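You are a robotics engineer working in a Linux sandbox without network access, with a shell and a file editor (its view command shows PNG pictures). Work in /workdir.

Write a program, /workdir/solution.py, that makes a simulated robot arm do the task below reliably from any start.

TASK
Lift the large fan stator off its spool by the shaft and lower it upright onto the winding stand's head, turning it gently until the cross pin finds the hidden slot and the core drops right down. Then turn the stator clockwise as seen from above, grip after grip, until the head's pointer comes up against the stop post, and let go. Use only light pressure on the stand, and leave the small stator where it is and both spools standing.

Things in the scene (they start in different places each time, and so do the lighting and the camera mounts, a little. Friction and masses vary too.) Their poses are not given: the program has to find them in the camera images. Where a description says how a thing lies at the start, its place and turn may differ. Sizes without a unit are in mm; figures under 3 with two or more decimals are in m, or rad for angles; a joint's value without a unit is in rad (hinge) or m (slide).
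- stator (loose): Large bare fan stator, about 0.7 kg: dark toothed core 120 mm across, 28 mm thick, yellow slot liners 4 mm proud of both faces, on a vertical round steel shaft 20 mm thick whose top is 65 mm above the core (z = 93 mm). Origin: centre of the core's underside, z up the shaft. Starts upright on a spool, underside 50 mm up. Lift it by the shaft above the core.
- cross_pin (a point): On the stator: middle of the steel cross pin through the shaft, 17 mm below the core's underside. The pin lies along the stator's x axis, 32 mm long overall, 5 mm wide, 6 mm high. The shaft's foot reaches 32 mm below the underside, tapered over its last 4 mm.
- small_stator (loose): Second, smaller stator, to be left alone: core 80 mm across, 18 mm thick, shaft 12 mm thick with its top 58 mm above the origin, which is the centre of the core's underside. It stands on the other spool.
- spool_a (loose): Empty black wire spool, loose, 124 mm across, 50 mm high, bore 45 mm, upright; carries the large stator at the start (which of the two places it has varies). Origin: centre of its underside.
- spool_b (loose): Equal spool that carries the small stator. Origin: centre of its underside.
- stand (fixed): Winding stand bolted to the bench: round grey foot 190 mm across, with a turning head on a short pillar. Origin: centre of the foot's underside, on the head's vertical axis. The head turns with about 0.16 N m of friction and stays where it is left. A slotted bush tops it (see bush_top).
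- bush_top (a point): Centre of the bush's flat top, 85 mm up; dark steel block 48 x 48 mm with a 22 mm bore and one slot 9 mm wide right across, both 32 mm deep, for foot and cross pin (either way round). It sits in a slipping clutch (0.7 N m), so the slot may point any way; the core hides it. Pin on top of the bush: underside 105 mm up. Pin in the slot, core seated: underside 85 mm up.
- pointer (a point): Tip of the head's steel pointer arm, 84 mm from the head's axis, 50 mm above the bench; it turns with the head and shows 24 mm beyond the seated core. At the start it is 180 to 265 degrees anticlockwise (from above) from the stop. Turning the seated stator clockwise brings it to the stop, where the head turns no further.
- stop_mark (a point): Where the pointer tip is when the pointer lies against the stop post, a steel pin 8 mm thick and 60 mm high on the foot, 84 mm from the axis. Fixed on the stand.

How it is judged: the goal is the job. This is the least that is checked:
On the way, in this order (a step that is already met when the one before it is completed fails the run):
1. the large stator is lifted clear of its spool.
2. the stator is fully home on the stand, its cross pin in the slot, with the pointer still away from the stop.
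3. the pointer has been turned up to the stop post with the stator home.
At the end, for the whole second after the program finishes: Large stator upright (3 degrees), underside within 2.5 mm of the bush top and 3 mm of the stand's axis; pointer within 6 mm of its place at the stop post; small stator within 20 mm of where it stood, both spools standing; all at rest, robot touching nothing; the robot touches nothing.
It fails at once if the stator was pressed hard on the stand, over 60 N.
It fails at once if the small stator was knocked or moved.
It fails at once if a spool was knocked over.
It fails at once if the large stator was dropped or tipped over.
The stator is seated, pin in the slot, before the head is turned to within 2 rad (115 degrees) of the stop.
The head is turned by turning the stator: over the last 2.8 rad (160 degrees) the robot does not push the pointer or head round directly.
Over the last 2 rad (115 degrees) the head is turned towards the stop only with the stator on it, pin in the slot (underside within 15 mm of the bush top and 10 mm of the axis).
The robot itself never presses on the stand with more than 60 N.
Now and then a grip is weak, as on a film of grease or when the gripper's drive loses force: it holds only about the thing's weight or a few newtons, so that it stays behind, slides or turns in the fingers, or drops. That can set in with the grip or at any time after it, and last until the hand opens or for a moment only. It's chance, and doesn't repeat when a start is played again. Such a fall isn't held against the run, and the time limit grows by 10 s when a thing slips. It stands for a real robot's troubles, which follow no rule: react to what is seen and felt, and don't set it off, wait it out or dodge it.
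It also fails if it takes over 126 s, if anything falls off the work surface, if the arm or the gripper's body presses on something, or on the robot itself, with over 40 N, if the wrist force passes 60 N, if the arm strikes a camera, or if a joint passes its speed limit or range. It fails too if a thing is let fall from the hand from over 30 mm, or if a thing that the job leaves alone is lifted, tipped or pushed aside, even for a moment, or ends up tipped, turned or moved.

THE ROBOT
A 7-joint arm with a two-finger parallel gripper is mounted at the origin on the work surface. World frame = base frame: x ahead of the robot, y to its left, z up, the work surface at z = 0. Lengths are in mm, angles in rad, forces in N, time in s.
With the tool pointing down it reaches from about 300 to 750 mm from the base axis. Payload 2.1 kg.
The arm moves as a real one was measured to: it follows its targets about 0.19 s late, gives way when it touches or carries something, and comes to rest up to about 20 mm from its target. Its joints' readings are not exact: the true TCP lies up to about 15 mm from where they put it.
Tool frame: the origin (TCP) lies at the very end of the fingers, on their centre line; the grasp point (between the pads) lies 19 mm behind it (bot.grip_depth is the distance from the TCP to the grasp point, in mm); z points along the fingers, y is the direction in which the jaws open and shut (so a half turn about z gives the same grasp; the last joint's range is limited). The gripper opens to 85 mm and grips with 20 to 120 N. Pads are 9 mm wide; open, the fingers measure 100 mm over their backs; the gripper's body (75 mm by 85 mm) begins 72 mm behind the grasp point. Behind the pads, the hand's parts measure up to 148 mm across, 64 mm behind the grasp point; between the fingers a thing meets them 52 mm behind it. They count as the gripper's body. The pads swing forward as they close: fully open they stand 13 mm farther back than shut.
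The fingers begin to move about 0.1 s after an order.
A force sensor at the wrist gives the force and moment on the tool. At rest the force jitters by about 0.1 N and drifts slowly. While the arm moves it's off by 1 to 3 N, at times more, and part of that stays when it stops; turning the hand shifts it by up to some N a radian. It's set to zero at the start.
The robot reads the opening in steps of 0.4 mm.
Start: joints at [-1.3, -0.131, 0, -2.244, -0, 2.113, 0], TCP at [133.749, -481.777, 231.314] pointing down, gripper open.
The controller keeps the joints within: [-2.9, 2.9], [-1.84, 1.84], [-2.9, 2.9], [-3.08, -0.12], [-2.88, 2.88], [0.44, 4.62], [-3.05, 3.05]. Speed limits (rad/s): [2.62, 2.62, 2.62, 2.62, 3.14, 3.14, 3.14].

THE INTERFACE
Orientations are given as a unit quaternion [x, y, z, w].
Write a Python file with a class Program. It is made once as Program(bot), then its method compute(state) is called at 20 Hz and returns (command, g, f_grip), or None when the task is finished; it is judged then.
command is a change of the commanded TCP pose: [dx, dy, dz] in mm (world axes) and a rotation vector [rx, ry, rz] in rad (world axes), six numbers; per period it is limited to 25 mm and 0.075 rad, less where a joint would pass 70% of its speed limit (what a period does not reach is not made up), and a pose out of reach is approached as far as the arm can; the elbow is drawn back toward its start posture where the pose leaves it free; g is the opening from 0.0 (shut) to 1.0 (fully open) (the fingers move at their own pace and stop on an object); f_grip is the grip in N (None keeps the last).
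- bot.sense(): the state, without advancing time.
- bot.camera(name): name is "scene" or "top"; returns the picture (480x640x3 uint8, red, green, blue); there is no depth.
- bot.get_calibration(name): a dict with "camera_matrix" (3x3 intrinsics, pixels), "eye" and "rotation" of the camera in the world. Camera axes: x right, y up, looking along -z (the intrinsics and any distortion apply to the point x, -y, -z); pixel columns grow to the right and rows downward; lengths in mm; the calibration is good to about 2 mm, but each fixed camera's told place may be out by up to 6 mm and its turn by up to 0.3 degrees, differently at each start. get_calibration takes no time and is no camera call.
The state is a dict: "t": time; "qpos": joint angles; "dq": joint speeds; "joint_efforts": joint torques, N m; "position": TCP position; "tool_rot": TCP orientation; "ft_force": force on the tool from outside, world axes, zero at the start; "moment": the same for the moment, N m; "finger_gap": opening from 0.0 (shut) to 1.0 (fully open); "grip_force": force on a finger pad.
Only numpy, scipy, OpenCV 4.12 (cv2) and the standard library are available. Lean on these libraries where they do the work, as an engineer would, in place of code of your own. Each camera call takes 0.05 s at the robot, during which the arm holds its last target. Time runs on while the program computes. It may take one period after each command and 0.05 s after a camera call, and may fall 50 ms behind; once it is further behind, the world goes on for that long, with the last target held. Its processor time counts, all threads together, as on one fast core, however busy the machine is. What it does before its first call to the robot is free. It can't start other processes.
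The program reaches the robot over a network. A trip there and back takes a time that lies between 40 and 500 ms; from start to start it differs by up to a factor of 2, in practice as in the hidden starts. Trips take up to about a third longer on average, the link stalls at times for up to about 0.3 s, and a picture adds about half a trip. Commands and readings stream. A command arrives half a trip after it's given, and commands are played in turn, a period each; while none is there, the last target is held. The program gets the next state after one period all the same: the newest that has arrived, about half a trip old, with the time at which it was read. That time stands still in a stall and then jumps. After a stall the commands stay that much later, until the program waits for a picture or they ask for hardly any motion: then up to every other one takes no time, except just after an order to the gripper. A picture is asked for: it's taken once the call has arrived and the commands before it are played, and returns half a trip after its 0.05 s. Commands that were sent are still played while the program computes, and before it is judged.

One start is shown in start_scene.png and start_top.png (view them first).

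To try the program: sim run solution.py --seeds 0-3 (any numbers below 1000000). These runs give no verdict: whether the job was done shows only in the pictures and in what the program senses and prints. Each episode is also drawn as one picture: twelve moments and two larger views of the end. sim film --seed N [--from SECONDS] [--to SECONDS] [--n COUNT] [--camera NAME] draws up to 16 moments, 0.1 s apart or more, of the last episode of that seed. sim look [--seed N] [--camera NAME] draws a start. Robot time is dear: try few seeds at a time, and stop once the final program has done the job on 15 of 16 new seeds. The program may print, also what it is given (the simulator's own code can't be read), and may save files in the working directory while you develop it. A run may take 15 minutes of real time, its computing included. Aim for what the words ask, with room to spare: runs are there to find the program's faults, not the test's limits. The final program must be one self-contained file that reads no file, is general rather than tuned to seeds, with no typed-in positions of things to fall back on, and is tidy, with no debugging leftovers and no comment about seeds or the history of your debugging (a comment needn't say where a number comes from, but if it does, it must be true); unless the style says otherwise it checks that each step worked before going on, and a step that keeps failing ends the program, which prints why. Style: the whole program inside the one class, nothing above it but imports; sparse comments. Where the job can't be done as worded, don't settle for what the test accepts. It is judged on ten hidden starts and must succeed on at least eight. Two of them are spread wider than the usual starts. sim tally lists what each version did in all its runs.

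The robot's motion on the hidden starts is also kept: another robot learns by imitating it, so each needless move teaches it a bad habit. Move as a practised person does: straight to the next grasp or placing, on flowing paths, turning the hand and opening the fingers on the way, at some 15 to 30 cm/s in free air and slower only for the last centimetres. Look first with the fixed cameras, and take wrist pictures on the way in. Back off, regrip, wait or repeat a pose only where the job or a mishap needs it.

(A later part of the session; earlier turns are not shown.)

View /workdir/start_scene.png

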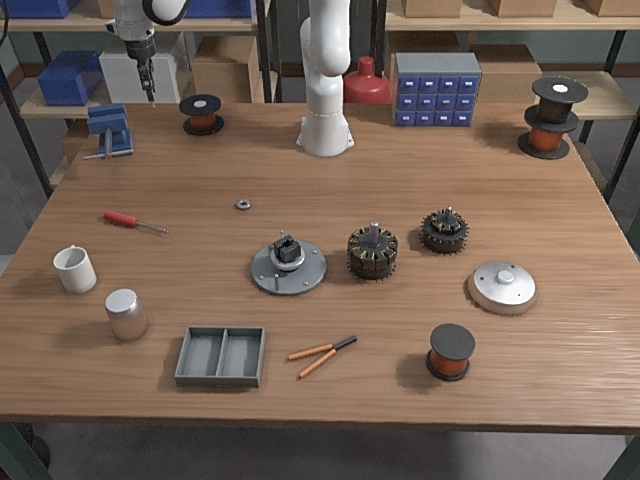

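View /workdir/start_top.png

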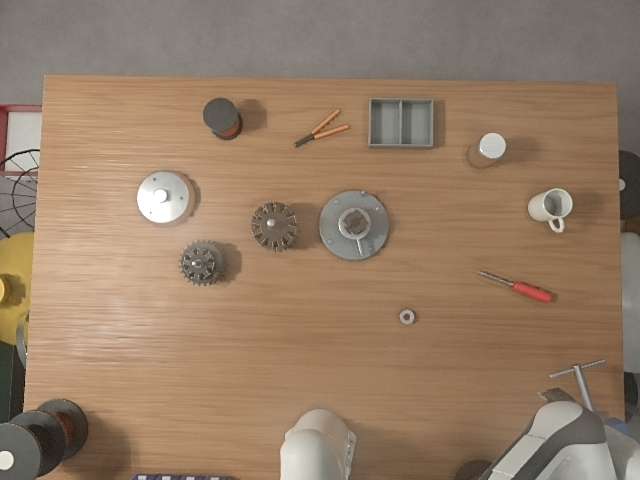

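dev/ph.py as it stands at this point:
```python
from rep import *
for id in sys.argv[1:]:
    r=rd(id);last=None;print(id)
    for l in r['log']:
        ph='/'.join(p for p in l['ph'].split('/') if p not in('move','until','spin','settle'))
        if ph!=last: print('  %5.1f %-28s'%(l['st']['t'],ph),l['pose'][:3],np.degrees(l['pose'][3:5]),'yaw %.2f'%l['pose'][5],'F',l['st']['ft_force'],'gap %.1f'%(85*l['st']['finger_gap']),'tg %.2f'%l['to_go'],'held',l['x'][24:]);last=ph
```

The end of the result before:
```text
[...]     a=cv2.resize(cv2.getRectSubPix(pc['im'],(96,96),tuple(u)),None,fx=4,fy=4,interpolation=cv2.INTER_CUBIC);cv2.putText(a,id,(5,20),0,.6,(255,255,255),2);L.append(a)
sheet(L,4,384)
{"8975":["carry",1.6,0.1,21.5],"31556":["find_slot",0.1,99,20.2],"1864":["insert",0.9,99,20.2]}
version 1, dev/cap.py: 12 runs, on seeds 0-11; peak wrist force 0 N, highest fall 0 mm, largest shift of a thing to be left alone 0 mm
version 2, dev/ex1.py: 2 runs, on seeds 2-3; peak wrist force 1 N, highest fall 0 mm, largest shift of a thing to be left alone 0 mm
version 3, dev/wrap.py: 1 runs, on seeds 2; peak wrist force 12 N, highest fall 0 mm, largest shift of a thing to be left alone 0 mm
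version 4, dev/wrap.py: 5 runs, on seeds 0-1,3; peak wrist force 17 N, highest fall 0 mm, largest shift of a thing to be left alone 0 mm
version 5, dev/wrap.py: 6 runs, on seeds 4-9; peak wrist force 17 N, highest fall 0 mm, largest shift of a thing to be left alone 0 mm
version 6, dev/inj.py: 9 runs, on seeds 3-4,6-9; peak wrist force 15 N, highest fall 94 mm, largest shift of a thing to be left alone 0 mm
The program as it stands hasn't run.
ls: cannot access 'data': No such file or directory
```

```bash
cd /workdir/dev && ls ../data; cat an.py rep.py; python3 ph.py 1864 31556; python3 - <<'E'
from an import *
r=rd('1864')
for i,p in enumerate(r['pics']): print(i,p['name'],p['ph'],p['st']['t'],p['x'][19:])
for o in r['obs']: print(o['t'],o['who'],o['shift'],o['score'])
E
```

```text
cap0.pkl
cap1.pkl
cap10.pkl
cap11.pkl
cap2.pkl
cap3.pkl
cap4.pkl
cap5.pkl
cap6.pkl
cap7.pkl
cap8.pkl
cap9.pkl
ex1_507.pkl
ex1_612.pkl
r1018.pkl
r1864.pkl
r23672.pkl
r31556.pkl
r47687.pkl
r49229.pkl
r56644.pkl
r78100.pkl
r80944.pkl
r8975.pkl
rd47687.pkl
rd78100.pkl
from rep import *
from wrap import Base
class Bot:
    def __init__(s,c):s.c=c
    def get_calibration(s,n):return s.c[n]
def run(id,hands=True):
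    r=rd(id);p=Base(Bot(r['cal']));log=r['log']
    i0=[i for i,l in enumerate(log) if l['ph'].startswith('insert') or '/insert' in l['ph']]
    if not i0:return
    i0=i0[0];x=log[i0+1]['x'];p.held_turn=[c for c in r['pics'] if c['x'][26]>0][0]['held_turn'];A=[]
    for l in log[i0:]:
        if l['g']>0:break
        pl,tn=p.held(x,l['st']['qpos'])
        if l['pose'][2]<107: A.append(np.r_[pl+tn[:,2]*(pl[2]-80)-np.r_[x[19:21],0],pl[2],l['pose'][5]])
    A=np.array(A)
    if len(A)>10:
        c,s=np.cos(A[:,4]),np.sin(A[:,4]);o=np.ones(len(A));M=np.r_[np.c_[o,0*o,c,s],np.c_[0*o,o,s,-c]]
        f=np.linalg.lstsq(M,np.r_[A[:,0],A[:,1]],rcond=None)[0];e0=f[:2]+[c[0]*f[2]+s[0]*f[3],s[0]*f[2]-c[0]*f[3]]
        pin=A[(A[:,3]>101)&(A[:,3]<110),3];seat=A[A[:,3]<89,3]
        print(id,'first',A[:8,:2].mean(0),'fit0',e0,'ecc',f[2:],'span %.1f'%np.ptp(A[:,4]),'pin %.1f'%(np.median(pin)-105 if len(pin)>10 else np.nan),'seat %.1f'%(np.median(seat)-85 if len(seat) else np.nan),'held',x[24:],'dq',x[:7]*1000)
    if hands:
        x0=r['pics'][2]['x']
        for pc in r['pics'][2:]:
            if pc['name']!='scene':continue
            p.x=x0.copy();p.state=pc['st'];p.opening=pc['opening'];out=[]
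            p.match=lambda *a:(out.append(Base.match(p,*a)),(0,0))[1]
            p.see_hand(pc['im'].astype(np.float32),pc['st']['qpos']);print('     ',pc['st']['position'],'q7 %.1f gap %.0f'%(pc['st']['qpos'][6],pc['st']['finger_gap']*85),out[0][0],'%.2f'%out[0][1])
if __name__=='__main__':
    for id in sys.argv[2:]:run(id,sys.argv[1]=='1')
from v import *
import sys
from p3 import sheet
def rd(id): return pickle.load(open(f'/workdir/data/r{id}.pkl','rb'))
def table(r,a=0,b=999,n=3):
    f=lambda v,p=1:' '.join(f'{x:{5+p}.{p}f}' for x in v)
    for l in r['log'][::n]:
        st=l['st']
        if a<=st['t']<=b:
            e=l['pose']-l['goal']
            print(f"{st['t']:5.2f} {l['ph'][-22:]:22s} z{l['pose'][2]:6.1f} yaw{l['pose'][5]:5.2f} e{f(e[:3])} tl{f(l['pose'][3:5]*57.3)} b{f(l['bias'][:3])} F{f(st['ft_force'])} M{f(st['moment'],2)} g{st['finger_gap']*85:5.1f} {st['grip_force']:4.0f} q7 {st['qpos'][6]:5.2f} tg {l['to_go']:.2f}")
def over(r,skip=5):
    L=[]
    for o in r['obs'][skip:]:
        im=r['pics'][o['pic']]['im'];al=np.vstack(o['uv'])+o['shift'];lo=np.floor(al.min(0)).astype(int)-12;size=np.ceil(al.max(0)).astype(int)+12-lo
        c=cv2.resize(cv2.getRectSubPix(im,tuple(size),tuple(lo+(size-1)/2)),None,fx=5,fy=5,interpolation=cv2.INTER_CUBIC)
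        m=np.zeros(c.shape[:2],np.uint8)
        for p in o['uv']:cv2.fillConvexPoly(m,cv2.convexHull(np.round(((p+o['shift']-lo+.5)*5-.5)*16).astype(np.int32)),1,8,4)
        cv2.drawContours(c,cv2.findContours(m,1,1)[0],-1,(0,255,0),1);L.append(c)
        print('%.1f'%o['t'],o['who'],o['shift'],'%.2f'%o['score'])
    return L
if __name__=='__main__':
    r=rd(sys.argv[1]);a=[float(x) for x in sys.argv[2:]]+[0,999,3][len(sys.argv)-2:]
    print('trip',r['trip'],'to_go',r['to_go']);table(r,a[0],a[1],int(a[2]));sheet(over(r),4,380)
1864
    0.0 pick                         [ 138.23 -474.84  223.66] [ 1.26 -0.39] yaw -1.30 F [0. 0. 0.] gap 84.8 tg 4.49 held [0. 0. 0.]
    7.4 pick/grip                    [612.01  15.88 111.97] [-0.12  1.59] yaw 1.61 F [ 0.73  1.25 -0.65] gap 63.7 tg 4.49 held [0. 0. 0.]
    8.2 seat/carry                   [616.71  16.26  50.02] [-0.03  0.8 ] yaw 1.61 F [ 0.84  0.74 -5.08] gap 17.5 tg 4.49 held [ 0.63  0.02 42.74]
   10.9 seat/insert                  [458.46 -98.86 152.61] [1.5  0.86] yaw 2.63 F [-0.09  1.49 -8.13] gap 17.5 tg 4.49 held [ 1.7   0.08 42.6 ]
   13.1 seat                         [ 467.7  -103.02  127.02] [-0.64 -0.91] yaw 2.63 F [ 0.26  1.51 -0.22] gap 20.3 tg 4.49 held [ 1.7   0.08 42.6 ]
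   13.4 seat/carry                   [ 469.36 -104.96  118.2 ] [-0.75 -1.14] yaw 2.63 F [-0.06  1.41  0.23] gap 20.3 tg 4.49 held [ 1.56  0.07 42.22]
   15.3 seat                         [ 467.94 -104.47  154.3 ] [-0.22 -0.37] yaw 2.63 F [0.43 1.63 0.09] gap 20.3 tg 4.49 held [ 1.56  0.07 42.22]
   16.4 recover/release              [ 466.07 -104.41  195.36] [-0.24 -0.46] yaw 2.63 F [ 0.5   1.36 -0.07] gap 20.3 tg 4.49 held [0. 0. 0.]
   16.5 recover/check_open           [ 466.05 -104.41  195.34] [-0.24 -0.45] yaw 2.63 F [ 0.46  1.4  -0.04] gap 20.3 tg 4.49 held [0. 0. 0.]
   16.9 recover                      [ 466.05 -104.36  195.33] [-0.23 -0.45] yaw 2.63 F [0.5  1.39 0.02] gap 33.4 tg 4.49 held [0. 0. 0.]
31556
    0.0 pick                         [ 138.23 -474.84  223.67] [ 1.26 -0.39] yaw -1.30 F [0. 0. 0.] gap 84.8 tg 3.67 held [0. 0. 0.]
    6.3 pick/grip                    [532.    86.5  101.67] [-0.15  0.7 ] yaw 1.52 F [-0.92 -0.34  0.32] gap 63.7 tg 3.67 held [0. 0. 0.]
    7.2 seat/carry                   [534.93  87.72  49.98] [0.01 0.2 ] yaw 1.53 F [-1.9  -0.14 -0.4 ] gap 17.5 tg 3.67 held [ 1.12 -0.   37.96]
   10.2 seat/insert                  [ 535.75 -202.07  149.73] [ 0.05 -0.28] yaw 2.49 F [-0.72 -0.71 -8.71] gap 17.5 tg 3.67 held [ 0.52 -0.03 37.92]
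   12.6 seat/find_slot               [ 532.89 -202.56  110.64] [0.27 0.1 ] yaw 2.49 F [ 0.19 -1.1  -8.49] gap 17.5 tg 3.67 held [ 0.52 -0.03 37.92]
   17.8 seat/stop_turning            [ 535.4  -205.11  102.56] [-1.08 -0.13] yaw -1.03 F [ 0.79  1.7  -0.22] gap 20.3 tg 3.67 held [ 0.52 -0.03 37.92]
   17.9 seat                         [ 535.63 -205.67  102.94] [-1.14 -0.12] yaw -1.18 F [ 1.14  1.34 -0.  ] gap 20.3 tg 3.67 held [ 0.52 -0.03 37.92]
   18.2 seat/regrip/release          [ 534.42 -206.3   140.66] [-0.69  0.08] yaw -1.60 F [ 1.07  0.11 -0.07] gap 20.3 tg 3.67 held [0. 0. 0.]
   19.0 seat/regrip                  [ 534.41 -206.33  140.66] [-0.69  0.08] yaw -1.60 F [-0.14 -0.23 -0.19] gap 20.3 tg 3.67 held [0. 0. 0.]
   19.6 seat/regrip/grip             [ 534.03 -206.14  140.02] [-0.56  0.08] yaw -1.60 F [ 0.28 -0.15  0.19] gap 55.3 tg 3.67 held [0. 0. 0.]
   20.4 wind                         [ 533.32 -203.99   85.  ] [-0.01 -0.19] yaw -1.61 F [-1.33  0.52 -1.8 ] gap 17.5 tg 3.67 held [ 0.37 -0.   41.02]
   21.9 wind/regrip/release          [ 532.65 -203.72  126.34] [-0.16  0.01] yaw -2.87 F [ 0.54  0.11 -3.32] gap 17.5 tg 2.60 held [0. 0. 0.]
   22.1 wind/regrip                  [ 532.63 -203.51  126.32] [-0.22  0.05] yaw -3.04 F [ 1.13 -0.84 -2.22] gap 17.5 tg 2.43 held [0. 0. 0.]
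   24.4 wind/regrip/grip             [ 535.41 -203.44  126.97] [ 0.42 -0.57] yaw -0.97 F [ 0.23 -0.57  1.05] gap 55.3 tg 2.23 held [0. 0. 0.]
   25.3 wind                         [ 533.74 -203.32   85.01] [ 0.41 -0.28] yaw -0.60 F [-0.9  -0.53  4.7 ] gap 17.9 tg 2.23 held [-0.32  0.01 40.94]
   28.1 wind/stop_turning            [ 532.95 -203.7    85.29] [-0.88  0.33] yaw -2.85 F [ 1.11  0.22 -2.21] gap 17.5 tg 0.01 held [-0.57  0.02 41.15]
   28.2 let_go/release               [ 532.7  -203.19  126.43] [-0.91  0.47] yaw -2.88 F [ 1.14  0.24 -2.66] gap 17.5 tg -0.02 held [0. 0. 0.]
   28.4 let_go                       [ 532.69 -203.18  126.43] [-0.9  0.5] yaw -2.93 F [ 2.05  0.61 -2.54] gap 17.5 tg -0.07 held [0. 0. 0.]
0 top  0.3917 [0. 0. 0. 0. 0. 0. 0. 0.]
1 scene  0.9417 [0. 0. 0. 0. 0. 0. 0. 0.]
2 scene pick/settle/until 5.9167 [ 466.92 -102.19  622.5    16.47   50.      0.      0.      0.  ]
3 scene seat/carry/settle/until 11.4833 [ 462.35 -102.4   618.02   16.41   49.99    0.63    0.02   42.74]
4 scene seat/settle/until 13.925 [ 463.19 -102.57  618.67   16.33   50.      1.7     0.08   42.6 ]
5 scene recover/settle/until 18.2167 [ 462.88 -102.69  618.4    16.24   50.      0.      0.      0.  ]
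6 scene recover/settle/until 21.625 [ 462.88 -102.69  618.4    16.24   50.      0.      0.      0.  ]
7 top recover/settle/until 22.1583 [ 462.88 -102.69  618.4    16.24   50.      0.      0.      0.  ]
8 top recover/settle/until 23.5583 [ 462.88 -102.69  618.4    16.24   50.      0.      0.      0.  ]
9 scene recover/settle/until 24.1 [ 462.88 -102.69  618.4    16.24   50.      0.      0.      0.  ]
0.9417 see_stand [0.04 0.11] 0.546336
0.9417 see_shaft [-0.23 -0.18] 0.72251016
0.9417 see_stand [0.24 1.98] 0.3990169
0.9417 see_core [0.32 0.03] 0.35234612
5.9167 see_hand [-0.17  1.7 ] 0.48936743
11.4833 see_hand [-0.49 -1.27] 0.3127768
11.4833 carry [ 0.61 -0.55] 0.49628147
11.4833 see_held [ 0.61 -0.55] 0.49628147
13.925 see_hand [0.31 1.13] 0.35156435
13.925 seat [2.52 8.98] 0.3983625
13.925 see_held [2.52 8.98] 0.3983625
```

```bash
cd /workdir/dev && cp ../data/r1864.pkl ../data/rd1864.pkl && python3 - <<'E'
from an import *
r=rd('d1864');p=Base(Bot(r['cal']));L=[]
for i in (3,4,5,6,7):
    pc=r['pics'][i];p.x=pc['x'];n=pc['name'];u=p.project(n,np.r_[p.x[19:21],110])
    a=cv2.resize(cv2.getRectSubPix(pc['im'],(128,128),tuple(u)),None,fx=4,fy=4,interpolation=2)
    L.append(a)
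L.append(cv2.resize(r['pics'][7]['im'],(512,384)))
sheet(L,3,512)
p.x=r['pics'][6]['x']
for z in (85,95,105,117):
    g=np.array([[p.x[19]+a,p.x[20]+b,z+14,0,0] for a in range(-6,7,2) for b in range(-6,7,2)],float)
    for n,i in(('scene',6),('top',7)):
        o,t=p.likeness(n,p.shade(r['pics'][i]['im'].astype(np.float32)),g);k=np.argmax(o+3*np.sqrt(np.maximum(t,0)));print(z,n,g[k,:2]-p.x[19:21],o[k],t[k])
E
python3 rep.py 1864 11.4 14.2 2 | head -40; python3 - <<'E'
E
```

```text
85 scene [0. 2.] 0.5718704 0.076346666
85 top [0. 0.] 0.516217 0.11525451
95 scene [6. 4.] 0.33857352 0.04718644
95 top [0. 2.] 0.5108955 0.11785135
105 scene [6. 0.] 0.16179991 0.017428428
105 top [0. 2.] 0.5432903 0.11320224
117 scene [ 2. -6.] 0.095345855 0.008275428
117 top [0. 4.] 0.4951167 0.11416434
trip 0.3333333333333333 to_go 4.485496177625427
11.57 seat/insert            z 152.6 yaw 2.63 e  -0.3    0.2    0.8 tl   1.5    0.8 b  -3.0    0.1   -2.6 F   0.3    1.5   -8.4 M  -0.17   -0.01    0.02 g 17.5   78 q7 -2.86 tg 4.49
11.68 seat/insert            z 152.6 yaw 2.63 e  -1.2    1.0    3.4 tl   1.5    0.8 b  -3.0    0.1   -2.6 F   0.4    1.3   -8.3 M  -0.17   -0.02    0.01 g 17.5   78 q7 -2.86 tg 4.49
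11.78 seat/insert            z 152.6 yaw 2.63 e  -2.7    2.2    7.5 tl   1.5    0.8 b  -3.0    0.1   -2.6 F   0.4    1.4   -8.3 M  -0.16   -0.01    0.02 g 17.5   78 q7 -2.86 tg 4.49
11.88 seat/insert            z 152.6 yaw 2.63 e  -4.0    3.2   12.0 tl   1.5    0.8 b  -2.9    0.1   -2.6 F   0.4    1.4   -8.3 M  -0.17   -0.02    0.02 g 17.5   78 q7 -2.86 tg 4.49
11.98 seat/insert            z 152.6 yaw 2.63 e  -4.6    3.6   15.9 tl   1.5    0.8 b  -2.9    0.1   -2.6 F   0.5    1.5   -8.3 M  -0.18   -0.01    0.02 g 17.5   78 q7 -2.86 tg 4.49
12.07 seat/insert            z 152.5 yaw 2.63 e  -4.5    3.9   19.3 tl   1.5    0.8 b  -3.0    0.2   -2.4 F   0.5    1.3   -8.4 M  -0.14    0.01    0.01 g 17.5   78 q7 -2.86 tg 4.49
12.18 seat/insert            z 151.6 yaw 2.63 e  -3.9    3.2   21.8 tl   1.2    0.7 b  -3.0    0.2   -2.2 F   0.0    1.7   -7.6 M  -0.13   -0.00    0.01 g 17.5   78 q7 -2.86 tg 4.49
12.28 seat/insert            z 149.3 yaw 2.63 e  -3.0    1.9   22.8 tl   0.5    0.4 b  -3.1    0.2   -1.9 F   0.3    1.5   -7.1 M  -0.13    0.02    0.01 g 17.5   78 q7 -2.85 tg 4.49
12.38 seat/insert            z 145.5 yaw 2.63 e  -2.0    1.2   22.3 tl   0.0    0.2 b  -3.1    0.2   -1.6 F   0.9    1.0   -7.3 M  -0.09    0.04    0.02 g 17.5   78 q7 -2.84 tg 4.49
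12.47 seat/insert            z 141.2 yaw 2.63 e  -1.5    1.1   21.1 tl  -0.3    0.1 b  -3.3    0.3   -1.3 F   1.2    1.3   -7.3 M  -0.06    0.01    0.02 g 17.5   78 q7 -2.83 tg 4.49
12.58 seat/insert            z 136.1 yaw 2.63 e  -1.4    1.3   19.1 tl  -0.4    0.0 b  -3.4    0.5   -1.3 F   0.1    1.2   -8.4 M  -0.04    0.04    0.01 g 17.5   78 q7 -2.83 tg 4.49
12.68 seat/insert            z 131.9 yaw 2.63 e  -1.4    1.3   17.9 tl  -0.4    0.1 b  -3.6    0.7   -1.4 F   0.0    1.6   -8.5 M  -0.04    0.04    0.02 g 17.5   78 q7 -2.83 tg 4.49
12.78 seat/insert            z 128.3 yaw 2.63 e  -1.3    1.0   17.3 tl  -0.4    0.0 b  -3.8    0.8   -1.5 F   0.4    1.6   -8.2 M  -0.03    0.05    0.02 g 17.5   78 q7 -2.83 tg 4.49
12.88 seat/insert            z 125.7 yaw 2.63 e  -0.2    0.6   17.6 tl  -0.5   -0.1 b  -3.8    0.8   -1.5 F   1.3    1.3   -2.1 M  -0.00   -0.00    0.01 g 20.3    1 q7 -2.83 tg 4.49
12.98 seat/insert            z 126.6 yaw 2.63 e   3.1    0.1   20.5 tl  -0.6   -0.7 b  -3.1    0.7   -0.7 F   0.9    2.3   -1.4 M   0.21   -0.17    0.02 g 20.3    1 q7 -2.83 tg 4.49
13.07 seat/settle/until      z 127.0 yaw 2.63 e   4.5   -0.4   21.9 tl  -0.6   -0.9 b  -2.7    0.7   -0.1 F   0.3    1.5   -0.2 M   0.04    0.11    0.01 g 20.3    0 q7 -2.83 tg 4.49
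13.17 seat/settle/until      z 127.4 yaw 2.63 e   5.7   -1.2   22.2 tl  -0.7   -1.1 b  -2.7    0.7   -0.1 F   0.5    1.6   -0.3 M  -0.05    0.07    0.02 g 20.3    0 q7 -2.83 tg 4.49
13.28 seat/settle/until      z 127.3 yaw 2.63 e   6.7   -2.0   22.1 tl  -0.7   -1.3 b  -2.7    0.7   -0.1 F   0.4    2.0    0.1 M  -0.04    0.08    0.01 g 20.3    0 q7 -2.83 tg 4.49
13.38 seat/carry             z 118.2 yaw 2.63 e   0.0    0.0   -0.0 tl  -0.8   -1.1 b   3.9   -1.6   12.8 F  -0.1    1.4    0.2 M  -0.05    0.07    0.02 g 20.3    0 q7 -2.83 tg 4.49
14.03 seat/carry             z 118.2 yaw 2.63 e  -0.0   -0.0   -0.8 tl  -0.8   -1.1 b   3.9   -1.6   12.8 F   0.2    1.8    0.1 M  -0.00    0.08    0.02 g 20.3    0 q7 -2.83 tg 4.49
14.12 seat/carry             z 118.2 yaw 2.63 e  -0.0    0.0   -3.6 tl  -0.8   -1.1 b   3.9   -1.6   12.8 F   0.3    1.9    0.1 M  -0.01    0.06    0.02 g 20.3    0 q7 -2.83 tg 4.49
11.5 see_hand [-0.49 -1.27] 0.31
11.5 carry [ 0.61 -0.55] 0.50
11.5 see_held [ 0.61 -0.55] 0.50
13.9 see_hand [0.31 1.13] 0.35
13.9 seat [2.52 8.98] 0.40
13.9 see_held [2.52 8.98] 0.40
```

View /workdir/z.png

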